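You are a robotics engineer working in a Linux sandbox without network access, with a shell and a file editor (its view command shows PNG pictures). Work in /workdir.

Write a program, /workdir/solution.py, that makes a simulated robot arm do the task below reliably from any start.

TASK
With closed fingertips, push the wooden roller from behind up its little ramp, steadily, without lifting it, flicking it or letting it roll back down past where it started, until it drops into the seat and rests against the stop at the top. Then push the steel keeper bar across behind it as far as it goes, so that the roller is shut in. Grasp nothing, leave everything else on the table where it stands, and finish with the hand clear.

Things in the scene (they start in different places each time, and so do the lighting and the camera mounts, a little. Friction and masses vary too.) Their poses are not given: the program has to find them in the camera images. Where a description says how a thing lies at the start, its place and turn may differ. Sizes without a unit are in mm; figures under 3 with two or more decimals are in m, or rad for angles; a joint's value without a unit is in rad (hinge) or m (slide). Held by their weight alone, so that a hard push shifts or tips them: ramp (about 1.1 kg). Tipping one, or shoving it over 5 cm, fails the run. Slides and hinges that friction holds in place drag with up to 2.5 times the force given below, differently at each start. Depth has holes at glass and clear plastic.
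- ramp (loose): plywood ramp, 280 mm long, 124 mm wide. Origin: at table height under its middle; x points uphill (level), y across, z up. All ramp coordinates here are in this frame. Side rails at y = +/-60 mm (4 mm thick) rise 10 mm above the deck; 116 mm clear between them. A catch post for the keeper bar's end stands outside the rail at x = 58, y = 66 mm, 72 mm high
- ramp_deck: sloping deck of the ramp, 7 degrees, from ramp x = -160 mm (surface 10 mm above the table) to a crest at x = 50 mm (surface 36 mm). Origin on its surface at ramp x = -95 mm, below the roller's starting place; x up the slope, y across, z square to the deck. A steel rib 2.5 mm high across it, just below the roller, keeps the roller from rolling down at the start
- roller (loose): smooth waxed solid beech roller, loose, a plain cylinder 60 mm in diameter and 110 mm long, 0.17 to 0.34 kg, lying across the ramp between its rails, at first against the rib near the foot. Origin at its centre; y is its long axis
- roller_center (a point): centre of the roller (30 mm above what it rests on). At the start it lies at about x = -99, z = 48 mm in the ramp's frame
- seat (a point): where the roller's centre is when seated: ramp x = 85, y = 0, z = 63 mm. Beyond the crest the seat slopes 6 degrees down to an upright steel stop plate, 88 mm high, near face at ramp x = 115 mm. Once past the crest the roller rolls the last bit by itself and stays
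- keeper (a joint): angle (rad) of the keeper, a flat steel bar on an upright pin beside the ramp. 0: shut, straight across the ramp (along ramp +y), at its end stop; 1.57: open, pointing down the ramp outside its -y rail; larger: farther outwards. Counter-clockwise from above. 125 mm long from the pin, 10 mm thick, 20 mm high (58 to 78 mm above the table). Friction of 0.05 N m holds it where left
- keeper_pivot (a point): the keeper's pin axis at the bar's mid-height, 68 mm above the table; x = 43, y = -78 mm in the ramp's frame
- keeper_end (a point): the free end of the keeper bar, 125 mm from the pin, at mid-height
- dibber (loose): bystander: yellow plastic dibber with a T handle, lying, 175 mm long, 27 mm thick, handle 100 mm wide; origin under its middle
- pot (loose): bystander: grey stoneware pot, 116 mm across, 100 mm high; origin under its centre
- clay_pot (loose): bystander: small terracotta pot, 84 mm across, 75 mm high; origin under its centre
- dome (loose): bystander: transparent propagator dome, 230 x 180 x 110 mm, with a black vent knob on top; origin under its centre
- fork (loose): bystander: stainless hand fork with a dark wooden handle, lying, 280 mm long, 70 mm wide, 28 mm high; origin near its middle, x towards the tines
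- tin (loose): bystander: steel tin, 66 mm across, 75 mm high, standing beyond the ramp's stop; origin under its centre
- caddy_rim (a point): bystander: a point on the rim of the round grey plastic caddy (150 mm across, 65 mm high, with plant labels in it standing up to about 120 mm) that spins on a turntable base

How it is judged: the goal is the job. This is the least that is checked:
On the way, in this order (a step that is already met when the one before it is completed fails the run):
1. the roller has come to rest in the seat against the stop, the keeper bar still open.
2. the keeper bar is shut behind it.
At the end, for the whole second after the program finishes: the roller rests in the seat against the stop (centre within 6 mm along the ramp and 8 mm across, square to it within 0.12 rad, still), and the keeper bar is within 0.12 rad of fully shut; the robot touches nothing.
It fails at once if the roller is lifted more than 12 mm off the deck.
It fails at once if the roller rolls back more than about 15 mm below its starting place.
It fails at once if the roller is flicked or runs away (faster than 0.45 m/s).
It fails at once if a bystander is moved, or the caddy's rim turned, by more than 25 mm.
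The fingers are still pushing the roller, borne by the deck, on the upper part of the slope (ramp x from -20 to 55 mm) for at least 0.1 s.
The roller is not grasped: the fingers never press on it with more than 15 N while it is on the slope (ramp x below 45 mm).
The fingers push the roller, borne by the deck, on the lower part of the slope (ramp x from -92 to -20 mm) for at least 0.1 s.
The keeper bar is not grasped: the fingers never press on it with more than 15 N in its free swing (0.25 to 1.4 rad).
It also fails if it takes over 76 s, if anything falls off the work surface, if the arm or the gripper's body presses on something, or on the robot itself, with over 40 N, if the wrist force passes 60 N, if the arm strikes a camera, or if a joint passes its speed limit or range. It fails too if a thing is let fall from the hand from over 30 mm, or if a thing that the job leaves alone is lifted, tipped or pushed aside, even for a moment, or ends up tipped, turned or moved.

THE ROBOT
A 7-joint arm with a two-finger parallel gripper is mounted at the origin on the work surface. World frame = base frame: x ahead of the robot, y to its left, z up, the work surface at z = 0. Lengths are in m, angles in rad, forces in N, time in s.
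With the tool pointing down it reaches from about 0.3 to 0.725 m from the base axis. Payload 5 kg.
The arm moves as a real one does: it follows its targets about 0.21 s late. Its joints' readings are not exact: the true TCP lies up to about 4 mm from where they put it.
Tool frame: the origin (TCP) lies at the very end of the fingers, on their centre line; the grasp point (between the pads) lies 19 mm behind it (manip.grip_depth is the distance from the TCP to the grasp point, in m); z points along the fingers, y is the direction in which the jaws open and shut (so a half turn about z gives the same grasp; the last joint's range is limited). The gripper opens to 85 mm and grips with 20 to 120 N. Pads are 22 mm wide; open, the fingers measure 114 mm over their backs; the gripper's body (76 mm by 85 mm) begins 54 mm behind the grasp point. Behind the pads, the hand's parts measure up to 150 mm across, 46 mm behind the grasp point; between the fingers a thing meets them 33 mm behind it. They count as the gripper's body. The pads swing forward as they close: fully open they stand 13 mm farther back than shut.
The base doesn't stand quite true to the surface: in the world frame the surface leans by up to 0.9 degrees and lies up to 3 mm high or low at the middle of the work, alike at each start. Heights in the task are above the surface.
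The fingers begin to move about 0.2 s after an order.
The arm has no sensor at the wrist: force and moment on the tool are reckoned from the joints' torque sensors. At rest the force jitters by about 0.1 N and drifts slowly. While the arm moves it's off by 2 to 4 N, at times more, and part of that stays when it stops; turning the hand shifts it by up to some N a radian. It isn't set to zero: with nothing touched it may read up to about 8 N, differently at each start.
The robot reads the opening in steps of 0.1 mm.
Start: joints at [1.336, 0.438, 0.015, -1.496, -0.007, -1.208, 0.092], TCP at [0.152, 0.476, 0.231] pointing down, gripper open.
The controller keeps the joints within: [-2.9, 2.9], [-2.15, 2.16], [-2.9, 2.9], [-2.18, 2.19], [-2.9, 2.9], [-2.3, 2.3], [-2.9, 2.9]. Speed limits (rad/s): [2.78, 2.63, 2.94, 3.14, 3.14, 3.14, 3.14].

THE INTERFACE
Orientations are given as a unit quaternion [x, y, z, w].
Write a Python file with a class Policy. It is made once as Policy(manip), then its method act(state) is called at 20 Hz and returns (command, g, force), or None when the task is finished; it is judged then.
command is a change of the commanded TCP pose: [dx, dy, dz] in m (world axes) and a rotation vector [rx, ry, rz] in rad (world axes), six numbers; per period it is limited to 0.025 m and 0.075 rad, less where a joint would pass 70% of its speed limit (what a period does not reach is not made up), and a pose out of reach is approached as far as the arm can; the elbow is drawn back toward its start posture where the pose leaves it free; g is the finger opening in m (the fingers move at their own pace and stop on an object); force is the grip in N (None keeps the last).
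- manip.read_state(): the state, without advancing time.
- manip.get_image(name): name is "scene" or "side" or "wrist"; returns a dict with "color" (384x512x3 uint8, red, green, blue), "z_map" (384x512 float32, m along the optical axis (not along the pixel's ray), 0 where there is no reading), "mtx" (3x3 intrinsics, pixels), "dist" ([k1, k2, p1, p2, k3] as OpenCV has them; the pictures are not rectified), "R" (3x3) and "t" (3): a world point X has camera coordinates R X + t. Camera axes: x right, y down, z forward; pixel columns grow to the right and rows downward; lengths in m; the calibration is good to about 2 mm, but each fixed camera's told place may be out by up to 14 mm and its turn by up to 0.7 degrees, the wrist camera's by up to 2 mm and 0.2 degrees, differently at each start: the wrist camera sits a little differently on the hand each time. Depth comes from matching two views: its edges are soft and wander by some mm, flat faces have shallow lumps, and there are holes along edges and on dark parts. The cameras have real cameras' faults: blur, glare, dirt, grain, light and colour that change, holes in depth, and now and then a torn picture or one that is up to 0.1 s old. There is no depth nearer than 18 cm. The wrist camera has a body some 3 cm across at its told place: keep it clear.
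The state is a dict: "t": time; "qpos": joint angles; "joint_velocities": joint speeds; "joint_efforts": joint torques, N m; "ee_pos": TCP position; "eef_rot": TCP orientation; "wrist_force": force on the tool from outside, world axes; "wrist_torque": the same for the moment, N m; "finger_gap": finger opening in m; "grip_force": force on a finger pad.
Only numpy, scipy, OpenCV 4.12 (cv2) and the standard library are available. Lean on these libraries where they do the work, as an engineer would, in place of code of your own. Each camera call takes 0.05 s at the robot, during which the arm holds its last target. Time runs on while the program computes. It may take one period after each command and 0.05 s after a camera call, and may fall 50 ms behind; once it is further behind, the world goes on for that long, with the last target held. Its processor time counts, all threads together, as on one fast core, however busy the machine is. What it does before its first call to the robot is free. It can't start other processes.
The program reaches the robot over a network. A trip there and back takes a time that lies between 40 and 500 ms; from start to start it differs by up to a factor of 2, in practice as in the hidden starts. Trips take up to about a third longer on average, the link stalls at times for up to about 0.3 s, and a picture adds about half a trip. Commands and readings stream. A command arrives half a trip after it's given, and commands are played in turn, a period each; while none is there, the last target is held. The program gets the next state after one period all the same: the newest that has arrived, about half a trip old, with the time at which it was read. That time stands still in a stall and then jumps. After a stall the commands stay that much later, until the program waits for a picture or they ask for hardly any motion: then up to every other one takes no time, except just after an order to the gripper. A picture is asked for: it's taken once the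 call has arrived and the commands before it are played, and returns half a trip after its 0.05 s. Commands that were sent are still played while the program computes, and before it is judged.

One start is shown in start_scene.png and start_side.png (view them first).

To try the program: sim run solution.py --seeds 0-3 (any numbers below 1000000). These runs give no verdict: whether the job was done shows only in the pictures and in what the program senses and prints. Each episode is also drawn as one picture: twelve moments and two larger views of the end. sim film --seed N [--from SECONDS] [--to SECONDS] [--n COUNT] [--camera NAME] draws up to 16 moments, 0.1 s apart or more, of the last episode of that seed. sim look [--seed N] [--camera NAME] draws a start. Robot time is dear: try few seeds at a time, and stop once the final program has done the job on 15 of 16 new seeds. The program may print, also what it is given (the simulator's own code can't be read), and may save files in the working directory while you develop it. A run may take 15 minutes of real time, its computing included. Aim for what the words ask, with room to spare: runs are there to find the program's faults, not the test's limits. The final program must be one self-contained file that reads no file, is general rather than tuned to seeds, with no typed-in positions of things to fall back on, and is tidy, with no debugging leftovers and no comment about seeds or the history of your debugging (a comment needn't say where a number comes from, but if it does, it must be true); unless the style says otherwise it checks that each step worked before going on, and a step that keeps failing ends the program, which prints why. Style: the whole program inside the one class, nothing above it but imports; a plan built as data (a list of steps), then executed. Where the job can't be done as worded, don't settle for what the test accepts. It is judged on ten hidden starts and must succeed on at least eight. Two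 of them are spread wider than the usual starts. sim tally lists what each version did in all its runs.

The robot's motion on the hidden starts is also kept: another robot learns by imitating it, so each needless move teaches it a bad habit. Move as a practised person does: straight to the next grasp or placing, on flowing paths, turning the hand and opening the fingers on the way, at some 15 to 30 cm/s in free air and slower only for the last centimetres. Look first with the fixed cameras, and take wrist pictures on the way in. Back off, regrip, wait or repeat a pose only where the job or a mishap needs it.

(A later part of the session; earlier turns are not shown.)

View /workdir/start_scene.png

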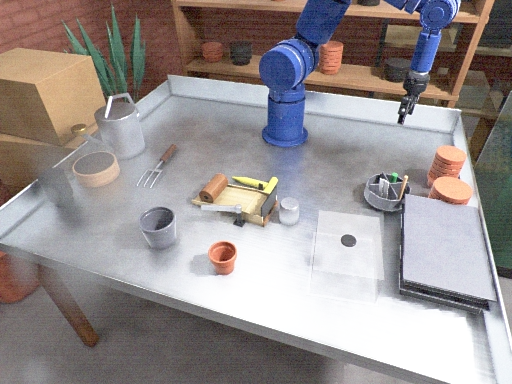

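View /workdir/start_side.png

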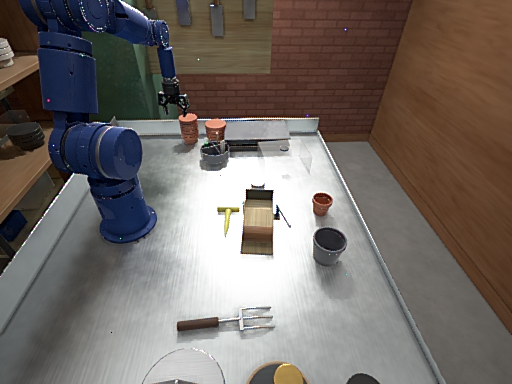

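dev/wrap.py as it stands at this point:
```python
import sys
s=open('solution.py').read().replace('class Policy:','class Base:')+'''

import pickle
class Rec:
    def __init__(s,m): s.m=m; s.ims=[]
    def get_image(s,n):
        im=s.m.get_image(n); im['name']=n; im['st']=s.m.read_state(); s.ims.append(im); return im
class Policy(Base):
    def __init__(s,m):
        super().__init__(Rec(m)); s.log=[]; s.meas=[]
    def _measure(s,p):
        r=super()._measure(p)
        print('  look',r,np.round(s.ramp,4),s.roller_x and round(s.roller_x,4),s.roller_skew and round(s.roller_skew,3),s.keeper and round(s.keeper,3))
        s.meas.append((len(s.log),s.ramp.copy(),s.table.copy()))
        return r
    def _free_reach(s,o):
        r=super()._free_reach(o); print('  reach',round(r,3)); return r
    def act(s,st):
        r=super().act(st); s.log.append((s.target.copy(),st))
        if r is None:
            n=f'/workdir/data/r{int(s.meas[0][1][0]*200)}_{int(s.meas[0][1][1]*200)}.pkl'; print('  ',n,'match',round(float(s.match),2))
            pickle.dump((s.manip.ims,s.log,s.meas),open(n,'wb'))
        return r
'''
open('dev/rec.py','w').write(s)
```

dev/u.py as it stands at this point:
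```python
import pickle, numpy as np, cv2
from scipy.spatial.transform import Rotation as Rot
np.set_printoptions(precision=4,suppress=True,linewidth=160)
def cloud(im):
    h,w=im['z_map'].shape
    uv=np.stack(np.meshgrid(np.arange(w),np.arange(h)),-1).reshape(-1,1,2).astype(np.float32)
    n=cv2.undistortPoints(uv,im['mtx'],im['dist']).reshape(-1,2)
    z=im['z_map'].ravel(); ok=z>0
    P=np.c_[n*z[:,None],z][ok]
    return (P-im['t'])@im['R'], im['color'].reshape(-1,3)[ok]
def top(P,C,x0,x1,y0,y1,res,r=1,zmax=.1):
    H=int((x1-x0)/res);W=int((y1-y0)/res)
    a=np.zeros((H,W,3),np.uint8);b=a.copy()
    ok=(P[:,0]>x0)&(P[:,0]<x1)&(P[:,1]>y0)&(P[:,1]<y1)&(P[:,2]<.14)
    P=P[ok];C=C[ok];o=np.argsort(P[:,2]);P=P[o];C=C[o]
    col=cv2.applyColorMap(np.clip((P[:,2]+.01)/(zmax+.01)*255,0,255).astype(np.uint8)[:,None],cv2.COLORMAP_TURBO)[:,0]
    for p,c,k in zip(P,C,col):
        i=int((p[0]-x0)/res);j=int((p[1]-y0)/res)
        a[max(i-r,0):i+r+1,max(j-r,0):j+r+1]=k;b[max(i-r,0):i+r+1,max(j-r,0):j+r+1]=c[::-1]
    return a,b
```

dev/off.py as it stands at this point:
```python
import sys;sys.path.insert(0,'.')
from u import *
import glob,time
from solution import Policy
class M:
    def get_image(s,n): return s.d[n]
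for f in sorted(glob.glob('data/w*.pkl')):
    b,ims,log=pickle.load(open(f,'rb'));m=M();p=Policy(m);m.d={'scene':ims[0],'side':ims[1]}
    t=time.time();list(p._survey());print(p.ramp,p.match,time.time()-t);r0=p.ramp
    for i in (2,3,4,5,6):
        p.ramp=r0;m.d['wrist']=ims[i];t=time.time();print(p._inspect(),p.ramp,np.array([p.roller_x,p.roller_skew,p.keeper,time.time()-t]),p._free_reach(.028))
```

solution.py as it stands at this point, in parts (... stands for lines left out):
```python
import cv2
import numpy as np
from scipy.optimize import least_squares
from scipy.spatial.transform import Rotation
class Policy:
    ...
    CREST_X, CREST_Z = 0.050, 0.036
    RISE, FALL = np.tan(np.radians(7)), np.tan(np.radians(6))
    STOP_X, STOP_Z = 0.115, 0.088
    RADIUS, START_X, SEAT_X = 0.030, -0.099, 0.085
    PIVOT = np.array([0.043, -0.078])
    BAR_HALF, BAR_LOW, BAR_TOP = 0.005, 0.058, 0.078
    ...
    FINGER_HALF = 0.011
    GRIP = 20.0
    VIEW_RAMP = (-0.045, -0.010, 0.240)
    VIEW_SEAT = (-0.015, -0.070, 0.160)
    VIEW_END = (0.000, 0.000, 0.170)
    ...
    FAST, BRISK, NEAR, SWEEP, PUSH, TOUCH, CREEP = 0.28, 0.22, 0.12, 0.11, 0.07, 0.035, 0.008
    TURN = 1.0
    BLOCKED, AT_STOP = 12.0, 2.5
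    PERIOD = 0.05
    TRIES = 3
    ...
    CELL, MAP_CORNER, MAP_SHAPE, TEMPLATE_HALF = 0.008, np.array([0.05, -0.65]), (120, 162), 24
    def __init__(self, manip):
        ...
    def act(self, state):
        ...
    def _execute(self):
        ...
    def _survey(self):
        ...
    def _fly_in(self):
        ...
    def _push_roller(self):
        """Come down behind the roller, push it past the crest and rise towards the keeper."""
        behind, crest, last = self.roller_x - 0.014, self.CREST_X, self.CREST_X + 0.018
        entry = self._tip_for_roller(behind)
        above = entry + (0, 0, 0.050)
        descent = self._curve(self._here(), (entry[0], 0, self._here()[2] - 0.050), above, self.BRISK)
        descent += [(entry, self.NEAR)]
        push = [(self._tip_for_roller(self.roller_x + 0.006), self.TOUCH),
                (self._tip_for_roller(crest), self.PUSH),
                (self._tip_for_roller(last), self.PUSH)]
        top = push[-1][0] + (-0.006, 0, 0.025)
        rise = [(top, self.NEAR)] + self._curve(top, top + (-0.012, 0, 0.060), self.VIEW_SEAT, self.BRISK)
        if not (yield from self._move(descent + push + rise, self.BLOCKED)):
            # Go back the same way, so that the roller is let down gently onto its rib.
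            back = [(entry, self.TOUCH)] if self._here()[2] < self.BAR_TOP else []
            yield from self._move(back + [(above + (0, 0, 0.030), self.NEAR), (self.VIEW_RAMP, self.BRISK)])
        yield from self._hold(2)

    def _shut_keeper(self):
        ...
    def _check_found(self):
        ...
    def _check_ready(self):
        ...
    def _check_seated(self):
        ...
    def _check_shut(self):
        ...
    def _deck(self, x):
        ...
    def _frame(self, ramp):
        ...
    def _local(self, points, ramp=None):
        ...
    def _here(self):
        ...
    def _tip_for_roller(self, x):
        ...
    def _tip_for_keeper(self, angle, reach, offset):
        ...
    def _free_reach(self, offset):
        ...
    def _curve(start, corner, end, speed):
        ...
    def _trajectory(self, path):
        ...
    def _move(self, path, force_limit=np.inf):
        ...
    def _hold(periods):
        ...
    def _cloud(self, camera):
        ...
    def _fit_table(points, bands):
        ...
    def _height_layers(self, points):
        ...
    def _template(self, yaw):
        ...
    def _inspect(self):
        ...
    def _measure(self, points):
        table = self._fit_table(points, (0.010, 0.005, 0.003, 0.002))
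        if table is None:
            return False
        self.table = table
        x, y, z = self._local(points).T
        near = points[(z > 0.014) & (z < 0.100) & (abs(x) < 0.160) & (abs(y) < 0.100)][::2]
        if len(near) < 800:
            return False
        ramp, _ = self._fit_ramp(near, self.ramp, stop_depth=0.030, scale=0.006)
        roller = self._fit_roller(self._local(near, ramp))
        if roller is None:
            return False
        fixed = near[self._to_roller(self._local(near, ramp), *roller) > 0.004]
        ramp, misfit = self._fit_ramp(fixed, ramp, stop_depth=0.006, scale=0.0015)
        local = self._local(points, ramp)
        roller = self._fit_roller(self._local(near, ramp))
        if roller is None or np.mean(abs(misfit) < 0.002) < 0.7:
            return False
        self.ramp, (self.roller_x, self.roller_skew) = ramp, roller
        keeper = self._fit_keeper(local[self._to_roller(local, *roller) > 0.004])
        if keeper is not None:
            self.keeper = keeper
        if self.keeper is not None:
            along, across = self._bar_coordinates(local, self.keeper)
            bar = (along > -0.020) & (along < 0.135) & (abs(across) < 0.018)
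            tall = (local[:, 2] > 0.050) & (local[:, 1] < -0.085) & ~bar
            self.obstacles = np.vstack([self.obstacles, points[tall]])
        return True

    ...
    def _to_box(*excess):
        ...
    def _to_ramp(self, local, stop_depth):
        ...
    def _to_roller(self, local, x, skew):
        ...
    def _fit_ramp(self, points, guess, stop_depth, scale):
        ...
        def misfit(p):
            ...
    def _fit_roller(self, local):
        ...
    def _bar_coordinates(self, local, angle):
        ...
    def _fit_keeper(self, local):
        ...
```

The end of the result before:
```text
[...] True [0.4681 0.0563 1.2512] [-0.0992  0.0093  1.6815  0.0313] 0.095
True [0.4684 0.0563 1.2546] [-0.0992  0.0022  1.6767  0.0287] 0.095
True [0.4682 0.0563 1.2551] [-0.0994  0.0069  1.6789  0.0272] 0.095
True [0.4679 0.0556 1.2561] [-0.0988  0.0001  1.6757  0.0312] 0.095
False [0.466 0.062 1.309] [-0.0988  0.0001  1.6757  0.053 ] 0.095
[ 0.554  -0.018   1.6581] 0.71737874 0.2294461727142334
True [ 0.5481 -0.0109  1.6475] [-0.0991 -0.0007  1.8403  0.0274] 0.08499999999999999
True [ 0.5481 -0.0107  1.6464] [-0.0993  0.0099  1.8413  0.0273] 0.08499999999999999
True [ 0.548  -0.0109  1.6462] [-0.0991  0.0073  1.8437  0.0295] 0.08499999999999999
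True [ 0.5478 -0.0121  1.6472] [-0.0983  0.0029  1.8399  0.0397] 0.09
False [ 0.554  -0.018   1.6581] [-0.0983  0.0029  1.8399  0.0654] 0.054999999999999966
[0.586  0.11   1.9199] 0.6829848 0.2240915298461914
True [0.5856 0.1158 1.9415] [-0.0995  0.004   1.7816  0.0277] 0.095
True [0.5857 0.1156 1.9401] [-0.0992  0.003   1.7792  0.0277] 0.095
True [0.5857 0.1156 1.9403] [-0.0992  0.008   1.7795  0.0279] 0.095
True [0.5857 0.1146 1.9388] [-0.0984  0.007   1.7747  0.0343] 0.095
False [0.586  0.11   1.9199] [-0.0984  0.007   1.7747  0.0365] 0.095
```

```bash
cd /workdir; python3 dev/wrap.py; sim run dev/rec.py --seeds 0-1
```

```text
seed 0: ran (18.31 s, 0.41 s of it while the program computed)
  peaks (forces smoothed over 0.04 s; joint_speed as a share of its limit): {'wrist_N': 1.79, 'joint_speed': 0.27}
  printed:
      look True [ 0.4793 -0.0257  1.201 ] -0.0995 -0.005 1.767
      look True [ 0.4763 -0.0323  1.201 ] 0.0903 -0.004 1.804
    push the roller into the seat: the roller lies at x = 90 mm, -0.00 rad askew
      look True [ 0.4786 -0.0332  1.1963] 0.0902 -0.001 1.76
    push the roller into the seat: the roller lies at x = 90 mm, -0.00 rad askew
      look True [ 0.4791 -0.0333  1.2003] 0.0901 -0.007 1.753
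    push the roller into the seat: the roller lies at x = 90 mm, -0.01 rad askew
    Stopped: could not push the roller into the seat in 3 tries: the roller lies at x = 90 mm, -0.01 rad askew.
       /workdir/data/r95_-5.pkl match 0.7
seed 1: ran (18.63 s, 0.42 s of it while the program computed)
  peaks (forces smoothed over 0.04 s; joint_speed as a share of its limit): {'wrist_N': 2.07, 'joint_speed': 0.35}
  printed:
      look True [0.5861 0.116  1.9426] -0.0989 0.001 1.77
      look True [0.5883 0.1098 1.9433] 0.0907 0.004 1.803
    push the roller into the seat: the roller lies at x = 91 mm, 0.00 rad askew
      look False [0.5883 0.1098 1.9433] 0.0907 0.004 1.803
      look True [0.5882 0.11   1.9398] 0.0908 0.004 1.801
    push the roller into the seat: the roller lies at x = 91 mm, 0.00 rad askew
      look False [0.5882 0.11   1.9398] 0.0908 0.004 1.801
      look True [0.588  0.1102 1.9407] 0.0908 0.002 1.803
    push the roller into the seat: the roller lies at x = 91 mm, 0.00 rad askew
    Stopped: could not push the roller into the seat in 3 tries: the roller lies at x = 91 mm, 0.00 rad askew.
       /workdir/data/r117_23.pkl match 0.68
seed 0 drawn, picture: /workdir/pics/film_14_0.png
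seed 1 drawn, picture: /workdir/pics/film_14_1.png
2 run
```

```bash
cd /workdir; cat > dev/sec.py <<'E'
import sys;sys.path.insert(0,'.')
from u import *
from solution import Policy
class M:
    def get_image(s,n): return s.d
rows=[]
for f in sys.argv[1:]:
  ims,log,meas=pickle.load(open(f,'rb'));m=M();p=Policy(m);p.ramp,p.table=meas[0][1:]
  for im in (ims[3],ims[-1]):
    m.d=im;Q=p._local(p._cloud('wrist'))
    a=np.zeros((384,1400,3),np.uint8)
    def dot(u,v,col): 
        u=u.astype(int);v=v.astype(int);k=(u>=0)&(u<1400)&(v>=0)&(v<384);a[v[k],u[k]]=col
    for q in range(-100,151,10): a[:,350+3*q]=40 if q%50 else 90
    for q in range(0,101,10): a[350-3*q]=40 if q%50 else 90
    k=abs(Q[:,1])<.04;k&=abs(Q[:,0])<.15;dot(350+Q[k,0]*3000,350-Q[k,2]*3000,(255,255,255))
    k=(Q[:,2]>.014)&(abs(Q[:,1])<.12)&(abs(Q[:,0])<.14);dot(1100-Q[k,1]*2000,280-Q[k,0]*2000,(0,128,0))
    k&=Q[:,2]>.062;dot(1100-Q[k,1]*2000,280-Q[k,0]*2000,(255,255,255))
    cv2.circle(a,(1100+156,280-86),20,(0,0,255))
    rows.append(np.hstack([a,im['color'][:,:,::-1]]))
cv2.imwrite('data/o.png',np.vstack(rows))
E
python3 dev/sec.py data/r95_-5.pkl data/r117_23.pkl
```

View /workdir/data/o.png

View /workdir/pics/film_14_1.png

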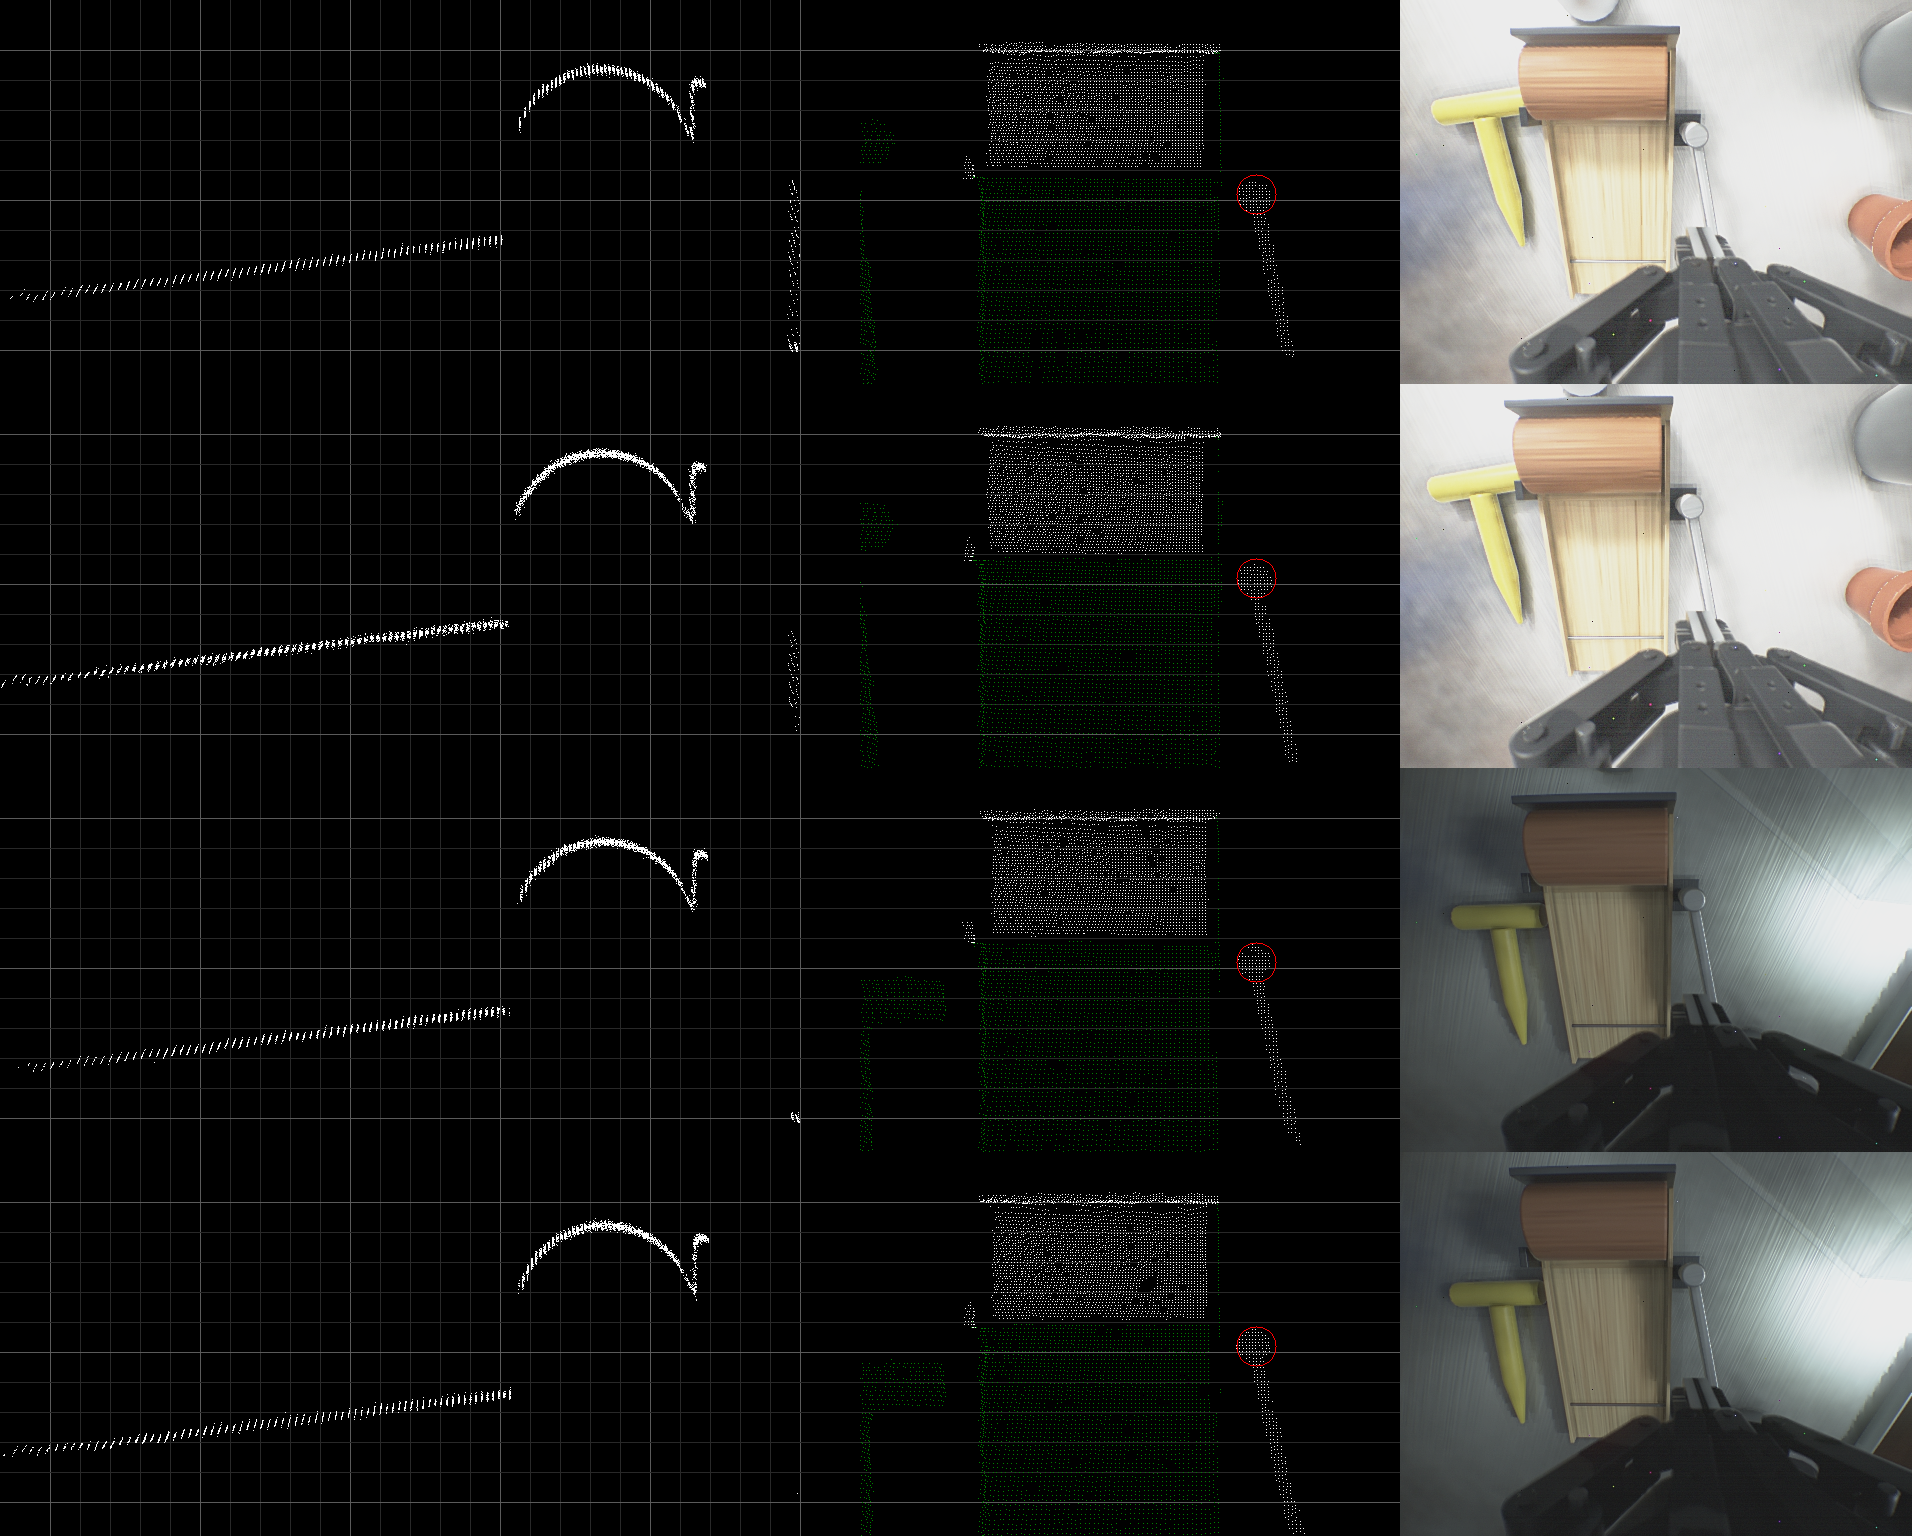

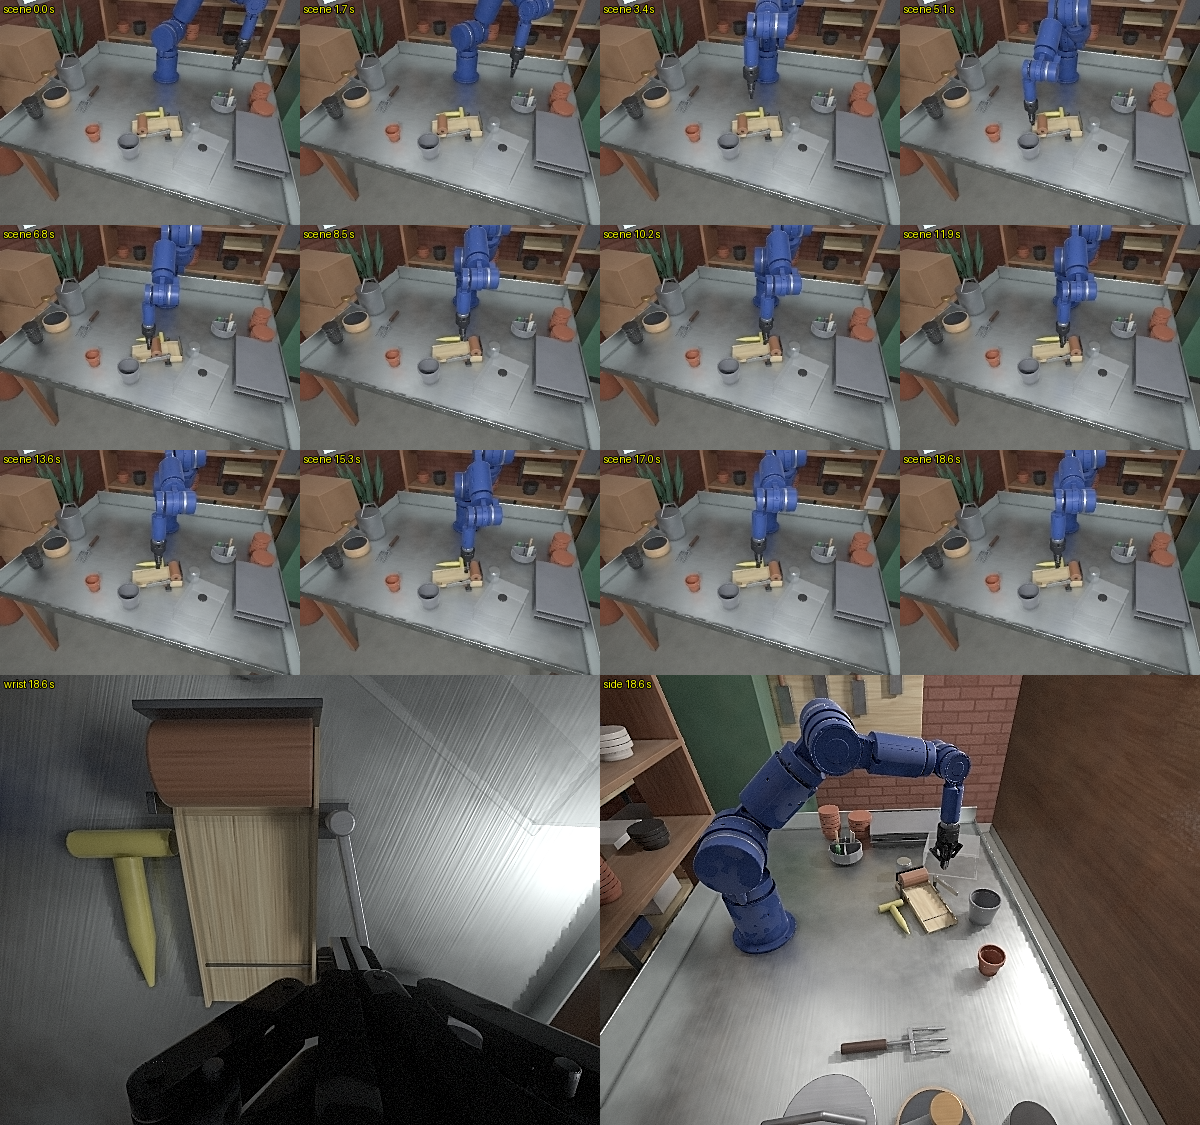

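```bash
cd /workdir; python3 - <<'E'
s=open('solution.py').read()
a=s.index("        ramp, _ = self._fit_ramp(near"); b=s.index("        self.ramp, (self.roller_x")
s=s[:a]+'''        ramp = self.ramp
        for stop_depth, scale in ((0.030, 0.004), (0.005, 0.0015)):
            local = self._local(near, ramp)
            roller = self._fit_roller(local)
            if roller is None:
                return False
            ramp, misfit = self._fit_ramp(near[self._to_roller(local, *roller) > 0.003], ramp, stop_depth, scale)
        local, roller = self._local(points, ramp), self._fit_roller(self._local(near, ramp))
        if roller is None or np.mean(abs(misfit) < 0.002) < 0.7:
            return False
'''+s[b:]
s=s.replace("        if roller is None or np.mean(abs(misfit)","        self.dbg=np.mean(abs(misfit)<.002),len(near)\n        if roller is None or np.mean(abs(misfit)")
open('solution.py','w').write(s)
E
cat > dev/off2.py <<'E'
import sys;sys.path.insert(0,'.')
from u import *
import time
from solution import Policy
class M:
    def get_image(s,n): return s.d[n]
for f in sys.argv[1:]:
    ims,log,meas=pickle.load(open(f,'rb'));m=M();p=Policy(m);m.d={'scene':ims[0],'side':ims[1]}
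    list(p._survey());print(f,p.ramp,p.match)
    for im in ims[2:]:
        m.d['wrist']=im;t=time.time();print(p._measure(p._cloud('wrist')),p.ramp,np.array([p.roller_x,p.roller_skew,p.keeper,time.time()-t]),getattr(p,'dbg',''))
E
cat > dev/tr.py <<'E'
import sys;sys.path.insert(0,'.')
from u import *
from solution import Policy
ims,log,meas=pickle.load(open(sys.argv[1],'rb'));p=Policy(None);p.ramp,p.table=meas[0][1:]
R,_=p._frame(p.ramp);np.set_printoptions(precision=1,floatmode='fixed')
for c,st in log[::int(sys.argv[4])]:
    if float(sys.argv[2])<st['t']<float(sys.argv[3]): print('%.2f'%st['t'],p._local(c)*1e3,p._local(st['ee_pos'])*1e3,st['wrist_force']@R)
E
python3 dev/off.py; python3 dev/off2.py data/r*.pkl; python3 dev/tr.py data/r95_-5.pkl 2.3 9 2
```

```text
[ 0.466  -0.034   1.2217] 0.7026676 0.21035075187683105
True [ 0.4791 -0.0259  1.1965] [-0.0996 -0.0065  1.7774  0.0402] 0.095
True [ 0.4792 -0.0259  1.1991] [-0.0996 -0.0052  1.7694  0.0375] 0.095
True [ 0.4793 -0.0256  1.1992] [-0.0998 -0.0056  1.7676  0.0413] 0.095
True [ 0.4783 -0.0265  1.1929] [-0.0991  0.0027  1.7792  0.0398] 0.095
False [ 0.466  -0.034   1.2217] [-0.0991  0.0027  1.7792  0.0164] 0.095
[0.466 0.062 1.309] 0.65575415 0.20966196060180664
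True [0.4681 0.0563 1.251 ] [-0.0992  0.0095  1.6816  0.0354] 0.095
True [0.4684 0.0563 1.2548] [-0.0992  0.0015  1.6764  0.0339] 0.095
True [0.4682 0.0563 1.2552] [-0.0994  0.0068  1.6786  0.0288] 0.095
True [0.4679 0.0556 1.2561] [-0.0988  0.      1.6756  0.0345] 0.095
False [0.466 0.062 1.309] [-0.0988  0.      1.6756  0.0169] 0.095
[ 0.554  -0.018   1.6581] 0.71737874 0.2250041961669922
True [ 0.5481 -0.0109  1.6472] [-0.0991 -0.0004  1.8405  0.0293] 0.08499999999999999
True [ 0.5481 -0.0107  1.6464] [-0.0993  0.0099  1.8414  0.033 ] 0.08499999999999999
True [ 0.548  -0.0109  1.6463] [-0.0991  0.0072  1.8437  0.0346] 0.08499999999999999
True [ 0.5478 -0.0121  1.6473] [-0.0983  0.0029  1.8398  0.0503] 0.09
False [ 0.554  -0.018   1.6581] [-0.0983  0.0029  1.8398  0.0189] 0.054999999999999966
[0.586  0.11   1.9199] 0.6829848 0.2195909023284912
True [0.5856 0.1158 1.9414] [-0.0995  0.0041  1.7814  0.0378] 0.095
True [0.5857 0.1156 1.9401] [-0.0992  0.0031  1.7793  0.0388] 0.095
True [0.5857 0.1156 1.9403] [-0.0992  0.0079  1.7796  0.034 ] 0.095
True [0.5857 0.1146 1.9387] [-0.0985  0.0071  1.7746  0.0409] 0.095
False [0.586  0.11   1.9199] [-0.0985  0.0071  1.7746  0.0164] 0.095
data/r117_23.pkl [0.586  0.11   1.9199] 0.6829848
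True [0.5861 0.1159 1.9426] [-0.0989  0.001   1.7695  0.0362] (np.float64(0.9190265486725664), 2618)
True [0.5861 0.1157 1.9379] [0.0849 0.0078 1.7832 0.0291] (np.float64(0.9217687074829932), 3343)
True [0.5861 0.1161 1.9373] [0.0848 0.007  1.7797 0.0282] (np.float64(0.9175593851886353), 3463)
True [0.5858 0.1159 1.9368] [0.0849 0.0067 1.7832 0.0278] (np.float64(0.9111010830324909), 3528)
True [0.5858 0.1162 1.9381] [0.0848 0.0057 1.7784 0.031 ] (np.float64(0.9199063231850118), 3444)
True [0.5858 0.116  1.935 ] [0.085  0.0082 1.7838 0.0309] (np.float64(0.9147111913357401), 3537)
data/r95_-5.pkl [ 0.466  -0.034   1.2217] 0.7026676
True [ 0.4793 -0.0257  1.201 ] [-0.0995 -0.0051  1.7675  0.0434] (np.float64(0.9414394278050962), 2668)
True [ 0.4787 -0.0263  1.1965] [0.0845 0.0001 1.7808 0.0385] (np.float64(0.91415313225058), 3498)
True [ 0.4785 -0.0264  1.1953] [0.0846 0.003  1.7821 0.0491] (np.float64(0.9322108994240141), 3601)
True [ 0.4786 -0.0263  1.1952] [0.0845 0.0001 1.7812 0.0386] (np.float64(0.9347168179853005), 3679)
2.37 [ 40.0 109.2 240.0] [102.1 185.7 239.6] [ 3.6  0.3 -7.0]
2.47 [ 22.1  87.7 240.6] [ 85.7 162.8 240.6] [ 4.8 -0.1 -6.0]
2.55 [  4.2  66.2 241.3] [ 71.1 144.7 241.0] [ 4.6 -0.5 -6.0]
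2.66 [-13.7  44.7 242.0] [ 51.6 121.6 241.7] [ 4.5  0.6 -6.0]
2.77 [-31.0  24.0 242.6] [ 31.6  98.1 242.7] [ 5.4  0.2 -6.5]
2.86 [-44.4   7.9 243.1] [ 13.1  78.0 243.9] [ 4.8  0.7 -6.1]
2.96 [-51.2  -0.3 243.4] [ -7.3  56.2 245.3] [ 4.3 -0.2 -5.6]
3.06 [-52.8  -2.2 243.4] [-24.9  35.6 246.1] [ 5.3 -2.0 -6.6]
3.16 [-52.9  -2.3 243.4] [-39.9  18.1 246.2] [ 3.9 -0.9 -6.4]
3.26 [-53.1  -2.3 243.3] [-50.3   6.7 245.8] [ 4.5 -0.8 -5.7]
3.53 [-56.0  -2.2 241.7] [-51.4  -0.9 245.1] [ 4.4  1.1 -5.8]
3.64 [-65.5  -2.0 236.1] [-51.0  -1.4 244.7] [ 3.6  0.5 -6.4]
3.73 [-81.0  -1.7 225.9] [-52.1  -1.9 244.3] [ 4.5  0.4 -6.8]
3.84 [-98.1  -1.3 212.6] [-55.1  -2.6 243.8] [ 4.6 -0.2 -5.3]
3.94 [-113.6   -0.9  197.2] [-62.9  -3.4 238.8] [ 5.6 -0.1 -5.2]
4.04 [-126.9   -0.6  180.0] [-77.6  -2.3 228.9] [ 5.3 -0.4 -5.3]
4.13 [-137.6   -0.4  161.0] [-93.6  -1.6 217.7] [ 4.3 -1.4 -5.2]
4.23 [-145.5   -0.2  140.7] [-110.7   -1.7  203.9] [ 3.5 -1.6 -4.9]
4.33 [-150.6   -0.1  119.6] [-124.3   -1.4  187.6] [ 4.1  0.0 -5.7]
4.43 [-153.3   -0.0   99.4] [-135.7   -1.1  169.4] [ 5.2 -0.9 -4.9]
4.53 [-154.3   -0.0   82.5] [-144.7   -0.8  149.8] [ 4.0 -0.8 -4.7]
4.63 [-154.5   -0.0   69.0] [-151.0   -0.5  129.3] [ 4.0 -0.1 -5.2]
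4.74 [-154.5   -0.0   57.0] [-155.0    0.1  107.6] [ 3.5 -0.9 -5.9]
4.84 [-154.1   -0.0   46.5] [-156.7    0.7   89.9] [ 4.0 -0.8 -4.9]
4.93 [-152.5    0.0   39.9] [-157.3    0.8   76.2] [ 4.8 -0.5 -5.9]
5.03 [-149.8   -0.0   37.8] [-157.4    0.8   63.3] [ 3.9 -1.3 -4.5]
5.14 [-146.4   -0.0   37.9] [-156.3    0.7   51.5] [ 3.0 -1.0 -6.0]
5.22 [-142.9   -0.0   38.3] [-154.5    0.9   44.9] [ 3.6 -0.8 -4.5]
5.33 [-139.4   -0.0   38.8] [-152.8    0.8   40.4] [ 3.8 -0.5 -6.3]
5.43 [-135.3   -0.0   39.3] [-150.1    0.2   39.5] [ 2.5 -1.2 -5.6]
5.54 [-130.0    0.0   39.9] [-145.1    0.2   39.0] [ 2.6 -1.4 -6.5]
5.63 [-123.5   -0.0   40.7] [-140.3    0.5   38.6] [ 2.2 -0.3 -5.5]
5.74 [-116.6   -0.0   41.6] [-135.5    0.6   38.3] [ 1.9 -1.6 -5.0]
5.84 [-109.6   -0.0   42.4] [-130.8    0.6   38.2] [ 2.7 -1.2 -5.6]
5.94 [-102.7   -0.0   43.3] [-124.9    0.4   38.5] [ 1.5 -1.5 -6.3]
6.03 [-95.7  -0.0  44.1] [-118.7   -0.3   39.8] [ 3.0 -1.2 -6.2]
6.13 [-88.8  -0.0  45.0] [-111.8    1.0   41.4] [ 2.0 -0.9 -6.6]
6.23 [-81.8  -0.0  45.8] [-105.1    2.2   42.4] [ 1.6 -1.4 -6.2]
6.33 [-74.9  -0.0  46.7] [-98.8   2.1  43.3] [ 2.9 -0.4 -5.6]
6.42 [-68.0  -0.0  47.6] [-91.7   0.9  44.6] [ 2.2 -0.3 -5.3]
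6.53 [-61.0   0.0  48.4] [-84.0   0.4  45.7] [ 1.8 -1.0 -5.8]
6.63 [-54.1  -0.0  49.3] [-77.1   0.3  46.7] [ 2.6 -0.4 -5.4]
6.74 [-47.1  -0.0  50.1] [-69.5   0.1  47.7] [ 2.6 -0.1 -5.8]
6.84 [-40.2   0.0  51.0] [-62.6   0.0  48.6] [ 2.4 -0.2 -6.8]
6.93 [-33.2   0.0  51.8] [-56.2  -0.0  49.4] [ 2.7 -0.7 -5.3]
7.04 [-26.3   0.0  52.7] [-48.7  -0.0  50.4] [ 1.8 -0.7 -5.9]
7.13 [-19.3  -0.0  53.5] [-42.3  -0.1  51.2] [ 2.9 -0.3 -5.1]
7.23 [-12.4   0.0  54.4] [-35.3  -0.1  52.0] [ 3.3 -1.3 -6.3]
7.33 [-5.4  0.0 55.2] [-28.4  -0.1  52.9] [ 1.6 -0.9 -6.3]
7.44 [ 1.5  0.0 56.0] [-20.8  -0.2  54.0] [ 1.6 -1.6 -6.4]
7.53 [ 8.5 -0.0 56.4] [-15.0  -0.3  54.9] [ 3.1 -1.7 -5.4]
7.64 [15.4 -0.0 56.3] [-6.8 -0.5 56.2] [ 3.2 -1.3 -6.1]
7.73 [21.1 -0.0 57.2] [-0.3 -0.7 57.3] [ 1.3 -0.9 -5.4]
7.83 [23.8 -0.0 61.9] [ 6.3 -1.0 58.4] [ 2.6 -0.8 -6.1]
7.92 [22.8 -0.2 72.0] [13.6 -1.5 59.6] [ 3.1 -1.5 -7.0]
8.03 [19.3 -1.6 86.9] [20.0 -1.2 60.6] [ 3.6 -1.2 -6.0]
8.14 [ 14.4  -6.0 104.8] [22.4  0.9 61.9] [ 4.3 -1.3 -6.2]
8.24 [  8.2 -15.0 122.6] [21.5  3.1 66.8] [ 3.0 -0.5 -7.4]
8.33 [  1.3 -28.6 137.6] [21.1  2.2 79.0] [ 3.5 -0.7 -6.3]
8.43 [ -5.6 -44.9 148.8] [18.6 -2.3 95.5] [ 4.2 -0.3 -6.8]
8.53 [-11.2 -59.5 155.9] [ 13.7 -11.4 115.2] [ 5.6 -0.1 -7.1]
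8.64 [-14.2 -67.6 159.2] [  7.2 -25.0 132.2] [ 4.7  0.6 -5.4]
8.73 [-15.0 -69.9 160.0] [  1.5 -39.2 145.0] [ 4.9 -0.8 -6.8]
8.83 [-15.0 -70.0 160.0] [ -3.9 -54.5 156.5] [ 4.2 -0.3 -5.5]
8.93 [-14.9 -69.8 159.9] [ -8.2 -64.2 161.6] [ 3.7 -0.3 -5.8]
```

```bash
cd /workdir; python3 - <<'E'
s=open('solution.py').read()
s=s.replace("        self.dbg=np.mean(abs(misfit)<.002),len(near)\n","")
a=s.index("        behind, crest, last"); b=s.index("        top = push[-1]")
s=s[:a]+'''        entry = self._tip_for_roller(self.roller_x - 0.014)
        above = entry + (0, 0, 0.050)
        descent = self._curve(self._here(), (entry[0], 0, self._here()[2] - 0.050), above, self.BRISK)
        descent += [(entry, self.NEAR)]
        if self.roller_x < self.CREST_X:
            push = [(self._tip_for_roller(self.roller_x + 0.006), self.TOUCH),
                    (self._tip_for_roller(self.CREST_X + 0.006), self.PUSH),
                    (self._tip_for_roller(self.CREST_X + 0.018), self.PUSH)]
        else:
            push = [(self._tip_for_roller(self.SEAT_X), self.TOUCH)]
'''+s[b:]
open('solution.py','w').write(s)
E
python3 dev/wrap.py; sim run dev/rec.py --seeds 1-2;  python3 dev/tr.py data/r117_23.pkl 9.3 16 1
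```

```text
seed 1: ran (16.02 s, 0.25 s of it while the program computed)
  peaks (forces smoothed over 0.04 s; joint_speed as a share of its limit): {'wrist_N': 3.13, 'joint_speed': 0.35}
  printed:
      look True [0.5861 0.1159 1.9426] -0.0989 0.001 1.77
      look True [0.5861 0.1157 1.9384] 0.0849 0.007 1.782
      reach 0.095
      look True [0.5836 0.1189 1.9408] 0.0848 -0.01 -0.006
    Done: roller -0.2 mm from the seat, keeper at -0.006 rad.
       /workdir/data/r117_23.pkl match 0.68
seed 2: ran (15.97 s, 0.24 s of it while the program computed)
  peaks (forces smoothed over 0.04 s; joint_speed as a share of its limit): {'wrist_N': 6.65, 'joint_speed': 0.25}
  printed:
      look True [0.468  0.0566 1.2503] -0.0995 -0.001 1.679
      look True [0.4682 0.0559 1.2486] 0.0849 0.004 1.678
      reach 0.095
      look True [0.4633 0.0611 1.2051] 0.0846 -0.0 -0.004
    Done: roller -0.4 mm from the seat, keeper at -0.004 rad.
       /workdir/data/r93_11.pkl match 0.66
seed 1 drawn, picture: /workdir/pics/film_16_1.png
seed 2 drawn, picture: /workdir/pics/film_16_2.png
2 run
9.32 [-25.6 -89.5 155.0] [-14.4 -70.1 162.0] [-0.3 -1.5 -1.0]
9.37 [-29.7 -97.2 151.1] [-15.0 -70.4 161.8] [-0.7 -1.3 -0.9]
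9.42 [ -33.7 -104.6  145.7] [-15.9 -71.4 161.8] [-0.5 -0.8 -1.6]
9.47 [ -37.3 -111.1  138.6] [-17.2 -73.6 161.9] [-1.4 -1.3 -1.6]
9.52 [ -40.0 -116.3  130.3] [-19.2 -77.3 162.0] [-0.3 -0.9 -0.7]
9.57 [ -42.1 -120.0  121.1] [-21.8 -82.4 161.3] [-1.1 -0.9 -0.8]
9.62 [ -43.4 -122.5  111.9] [-24.9 -88.7 159.7] [-0.3 -1.1 -0.0]
9.67 [ -44.2 -123.9  103.0] [-28.3 -95.8 156.5] [-1.4 -1.8 -0.5]
9.72 [ -44.6 -124.6   94.9] [ -31.6 -102.9  151.3] [-0.3 -1.1  0.4]
9.77 [ -44.7 -125.0   87.7] [ -34.5 -109.3  144.2] [-1.1 -0.5  0.6]
9.82 [ -44.8 -125.0   81.1] [ -36.9 -114.5  135.6] [-1.1 -2.0 -0.3]
9.87 [ -44.8 -125.0   75.1] [ -38.8 -118.2  126.0] [-1.6 -2.1 -1.3]
9.92 [ -44.9 -124.6   69.7] [ -40.2 -119.4  116.4] [-1.4 -2.4 -0.8]
9.97 [ -45.1 -123.8   65.2] [ -41.3 -118.8  107.2] [-1.9 -1.3 -2.1]
10.02 [ -45.4 -122.3   61.7] [ -42.3 -120.1   99.1] [-1.0 -1.6 -1.6]
10.07 [ -45.9 -120.0   59.5] [ -43.2 -122.6   93.0] [-1.7 -1.9 -1.4]
10.11 [ -46.7 -117.0   58.3] [ -43.6 -124.7   88.9] [-1.7 -1.5  0.1]
10.17 [ -47.6 -113.2   57.8] [ -43.2 -126.4   83.2] [-2.0 -2.8  0.2]
10.22 [ -48.8 -108.9   57.7] [ -42.4 -126.6   77.8] [-2.6 -2.5 -1.6]
10.27 [ -50.0 -104.1   57.7] [ -41.7 -125.9   72.5] [-1.6 -2.3 -1.0]
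10.32 [-51.1 -99.0  57.7] [ -42.3 -124.3   67.7] [-1.1 -2.8  0.4]
10.37 [-52.1 -93.7  57.7] [ -43.2 -121.3   62.3] [-1.6 -3.5 -0.2]
10.42 [-52.9 -88.3  57.7] [ -44.1 -117.3   56.9] [-1.0 -3.2 -1.3]
10.47 [-53.3 -82.8  57.7] [ -45.1 -113.1   53.0] [-0.6 -4.6 -0.9]
10.52 [-53.4 -77.3  57.7] [ -46.1 -108.8   50.9] [-0.5 -4.4 -0.9]
10.57 [-53.2 -71.9  57.7] [ -47.2 -104.6   50.2] [-0.3 -3.7 -2.0]
10.62 [-52.7 -66.4  57.7] [ -48.2 -100.2   50.5] [-1.1 -4.5 -2.6]
10.67 [-51.9 -61.0  57.7] [-49.2 -95.7  51.1] [-0.6 -4.1 -2.2]
10.71 [-50.7 -55.7  57.7] [-50.0 -91.7  51.6] [-1.2 -4.1 -2.2]
10.77 [-49.3 -50.4  57.7] [-50.9 -85.8  52.2] [-1.1 -3.7 -1.8]
10.82 [-47.6 -45.2  57.7] [-51.3 -80.5  52.5] [-0.7 -5.0 -1.7]
10.87 [-45.5 -40.1  57.7] [-51.4 -75.1  52.6] [-0.9 -4.8 -1.2]
10.91 [-43.2 -35.2  57.7] [-51.3 -70.6  52.6] [-0.8 -3.9 -2.2]
10.97 [-40.6 -30.3  57.7] [-51.3 -64.1  52.6] [-0.4 -4.4 -1.4]
11.01 [-37.8 -25.7  57.7] [-51.3 -59.5  52.7] [-1.4 -4.6 -1.7]
11.07 [-34.7 -21.2  57.7] [-51.3 -52.9  52.8] [-1.4 -4.5 -1.9]
11.12 [-31.3 -16.9  57.7] [-51.0 -47.4  52.9] [-1.5 -3.9 -2.6]
11.17 [-27.7 -12.8  57.7] [-50.0 -42.1  53.0] [-2.5 -4.0 -0.7]
11.22 [-23.8  -8.9  57.7] [-48.3 -37.0  53.0] [-2.6 -3.1 -1.7]
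11.27 [-19.8  -5.2  57.7] [-45.9 -32.1  53.1] [-2.3 -3.6 -2.3]
11.32 [-15.5  -1.8  57.7] [-43.1 -27.3  53.2] [-2.0 -4.5 -1.4]
11.37 [-11.1   1.4  57.7] [-40.1 -22.8  53.3] [-2.4 -4.8 -1.2]
11.42 [-6.6  4.3 57.7] [-36.8 -18.4  53.3] [-2.7 -3.9 -1.7]
11.47 [-2.3  6.7 57.7] [-33.4 -14.2  53.4] [-3.0 -4.2 -1.3]
11.52 [ 1.6  8.8 57.7] [-29.7 -10.2  53.5] [-2.7 -4.0 -1.6]
11.57 [ 4.9 10.4 57.7] [-25.9  -6.3  53.5] [-2.5 -4.1 -2.2]
11.62 [ 7.7 11.6 57.7] [-21.8  -2.8  53.6] [-2.6 -2.7 -2.3]
11.67 [ 9.9 12.5 57.7] [-17.7   0.6  53.7] [-3.6 -2.8 -2.1]
11.72 [11.7 13.2 57.7] [-13.3   3.6  53.8] [-2.9 -3.1 -2.3]
11.77 [13.5 13.7 57.8] [-8.7  6.1 54.0] [-2.3 -3.2 -3.4]
11.82 [15.1 14.2 57.8] [-4.3  8.2 54.7] [-3.4 -1.9 -2.4]
11.87 [16.8 14.7 57.8] [-0.2  9.7 55.5] [-3.8 -1.9 -2.6]
11.92 [18.4 15.2 57.8] [ 3.5 10.7 56.4] [-3.0 -2.5 -2.7]
11.97 [19.9 15.7 57.8] [ 6.7 11.4 57.2] [-3.5 -2.6 -2.0]
12.02 [21.2 16.2 57.8] [ 9.4 11.9 57.7] [-3.8 -2.6 -2.3]
12.07 [22.2 16.5 57.8] [11.7 12.5 57.9] [-4.0 -2.4 -1.4]
12.12 [23.0 16.8 57.8] [13.7 13.0 58.0] [-3.3 -3.0 -1.3]
12.17 [23.6 16.9 57.8] [15.5 13.7 57.9] [-3.2 -3.2 -1.9]
12.22 [24.1 17.0 57.8] [17.1 14.3 57.9] [-2.7 -3.1 -1.7]
12.27 [24.5 17.0 57.8] [18.6 15.0 57.9] [-2.8 -2.7 -1.3]
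12.32 [24.9 17.0 57.8] [19.9 15.5 57.9] [-3.1 -2.5 -1.1]
12.37 [25.3 17.0 57.8] [21.1 15.9 58.0] [-3.0 -2.2 -1.5]
12.41 [25.7 17.0 57.8] [22.0 16.2 58.1] [-3.1 -2.3 -1.2]
12.47 [26.1 17.0 57.8] [23.0 16.4 58.2] [-2.8 -2.3 -0.7]
12.52 [26.5 17.0 57.8] [23.7 16.5 58.2] [-2.5 -2.1 -0.5]
12.57 [26.9 17.0 57.8] [24.2 16.5 58.3] [-2.5 -2.3 -0.6]
12.62 [27.3 17.0 57.8] [24.7 16.6 58.3] [-2.3 -2.5 -0.4]
12.67 [27.7 17.0 57.8] [25.1 16.6 58.2] [-1.9 -2.3 -0.1]
12.72 [28.1 17.0 57.8] [25.5 16.6 58.2] [-2.1 -2.1 -0.2]
12.77 [28.5 17.0 57.8] [25.9 16.7 58.2] [-2.1 -1.7 -0.1]
12.82 [28.9 17.0 57.8] [26.3 16.7 58.2] [-2.2 -2.1 -0.6]
12.87 [29.3 17.0 57.8] [26.8 16.7 58.2] [-2.2 -2.2 -0.9]
12.92 [29.7 17.0 57.8] [27.2 16.7 58.2] [-2.5 -2.2 -1.2]
12.97 [30.1 17.0 57.8] [27.6 16.7 58.2] [-2.5 -2.4 -1.4]
13.01 [30.4 17.0 57.8] [27.9 16.7 58.2] [-5.8 -2.2 -1.5]
13.07 [30.6 17.0 57.8] [28.2 16.8 58.3] [-5.2 -2.4 -2.0]
13.12 [30.7 17.0 57.8] [28.4 16.8 58.3] [-5.0 -2.2 -2.5]
13.17 [30.8 17.0 57.8] [28.7 16.8 58.3] [-5.0 -1.8 -2.3]
13.21 [30.8 17.0 57.8] [29.0 16.9 58.3] [-4.9 -1.3 -1.9]
13.27 [30.8 17.0 57.8] [29.8 16.9 58.2] [-4.4 -2.1 -1.6]
13.32 [30.8 17.0 57.8] [30.2 16.8 58.2] [-4.4 -1.9 -1.6]
13.37 [30.5 17.0 57.9] [30.5 16.8 58.3] [-4.9 -2.2 -2.0]
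13.42 [29.8 17.0 58.4] [30.8 16.8 58.3] [-4.9 -1.9 -1.9]
13.47 [28.6 16.9 59.4] [30.9 16.8 58.2] [-4.8 -2.3 -1.8]
13.52 [26.9 16.9 61.7] [31.0 16.8 58.3] [-4.5 -2.3 -1.8]
13.57 [24.7 16.8 65.7] [31.0 16.8 58.3] [-4.6 -2.5 -2.1]
13.61 [22.3 16.5 71.6] [31.0 16.8 58.3] [-4.3 -2.9 -2.1]
13.66 [19.8 16.0 79.4] [31.0 16.8 58.3] [-4.3 -2.9 -2.1]
13.72 [17.5 15.3 88.6] [31.0 16.8 58.4] [-4.3 -1.5 -2.9]
13.77 [15.2 14.2 98.8] [31.0 16.4 59.1] [-4.3 -2.0 -4.1]
13.82 [ 12.9  12.9 109.4] [30.7 16.5 60.5] [-1.5 -3.7 -2.8]
13.87 [ 10.6  11.2 120.0] [29.3 18.4 63.4] [ 0.0 -2.2 -3.8]
13.92 [  8.3   9.3 130.5] [26.6 19.0 68.4] [-0.1 -1.6 -4.4]
13.96 [  6.1   7.2 140.6] [23.7 18.4 74.2] [-0.3 -1.6 -2.4]
14.02 [  4.1   5.1 149.9] [19.0 16.9 84.1] [-1.1 -2.4 -2.7]
14.07 [  2.4   3.2 157.5] [15.1 15.7 93.6] [-0.9 -1.2 -2.7]
14.12 [  1.1   1.8 163.3] [ 11.5  14.6 103.6] [-1.4 -2.0 -2.6]
14.17 [  0.3   0.8 166.9] [  8.9  13.2 113.8] [-1.1 -2.2 -1.9]
14.22 [ -0.1   0.3 168.9] [  7.1  11.2 124.0] [-1.4 -2.7 -2.8]
14.27 [ -0.3   0.1 169.6] [  5.7   8.9 133.8] [-1.2 -1.4 -2.6]
14.32 [ -0.3   0.1 169.7] [  4.5   6.6 143.0] [-1.2 -1.4 -2.4]
14.37 [ -0.3   0.1 169.7] [  3.4   4.4 151.0] [-0.3 -1.3 -2.2]
14.41 [ -0.3   0.1 169.7] [  2.1   2.8 156.6] [-0.8 -2.1 -1.6]
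14.47 [ -0.3   0.1 169.7] [  0.6   1.4 162.6] [-1.3 -1.9 -2.3]
```

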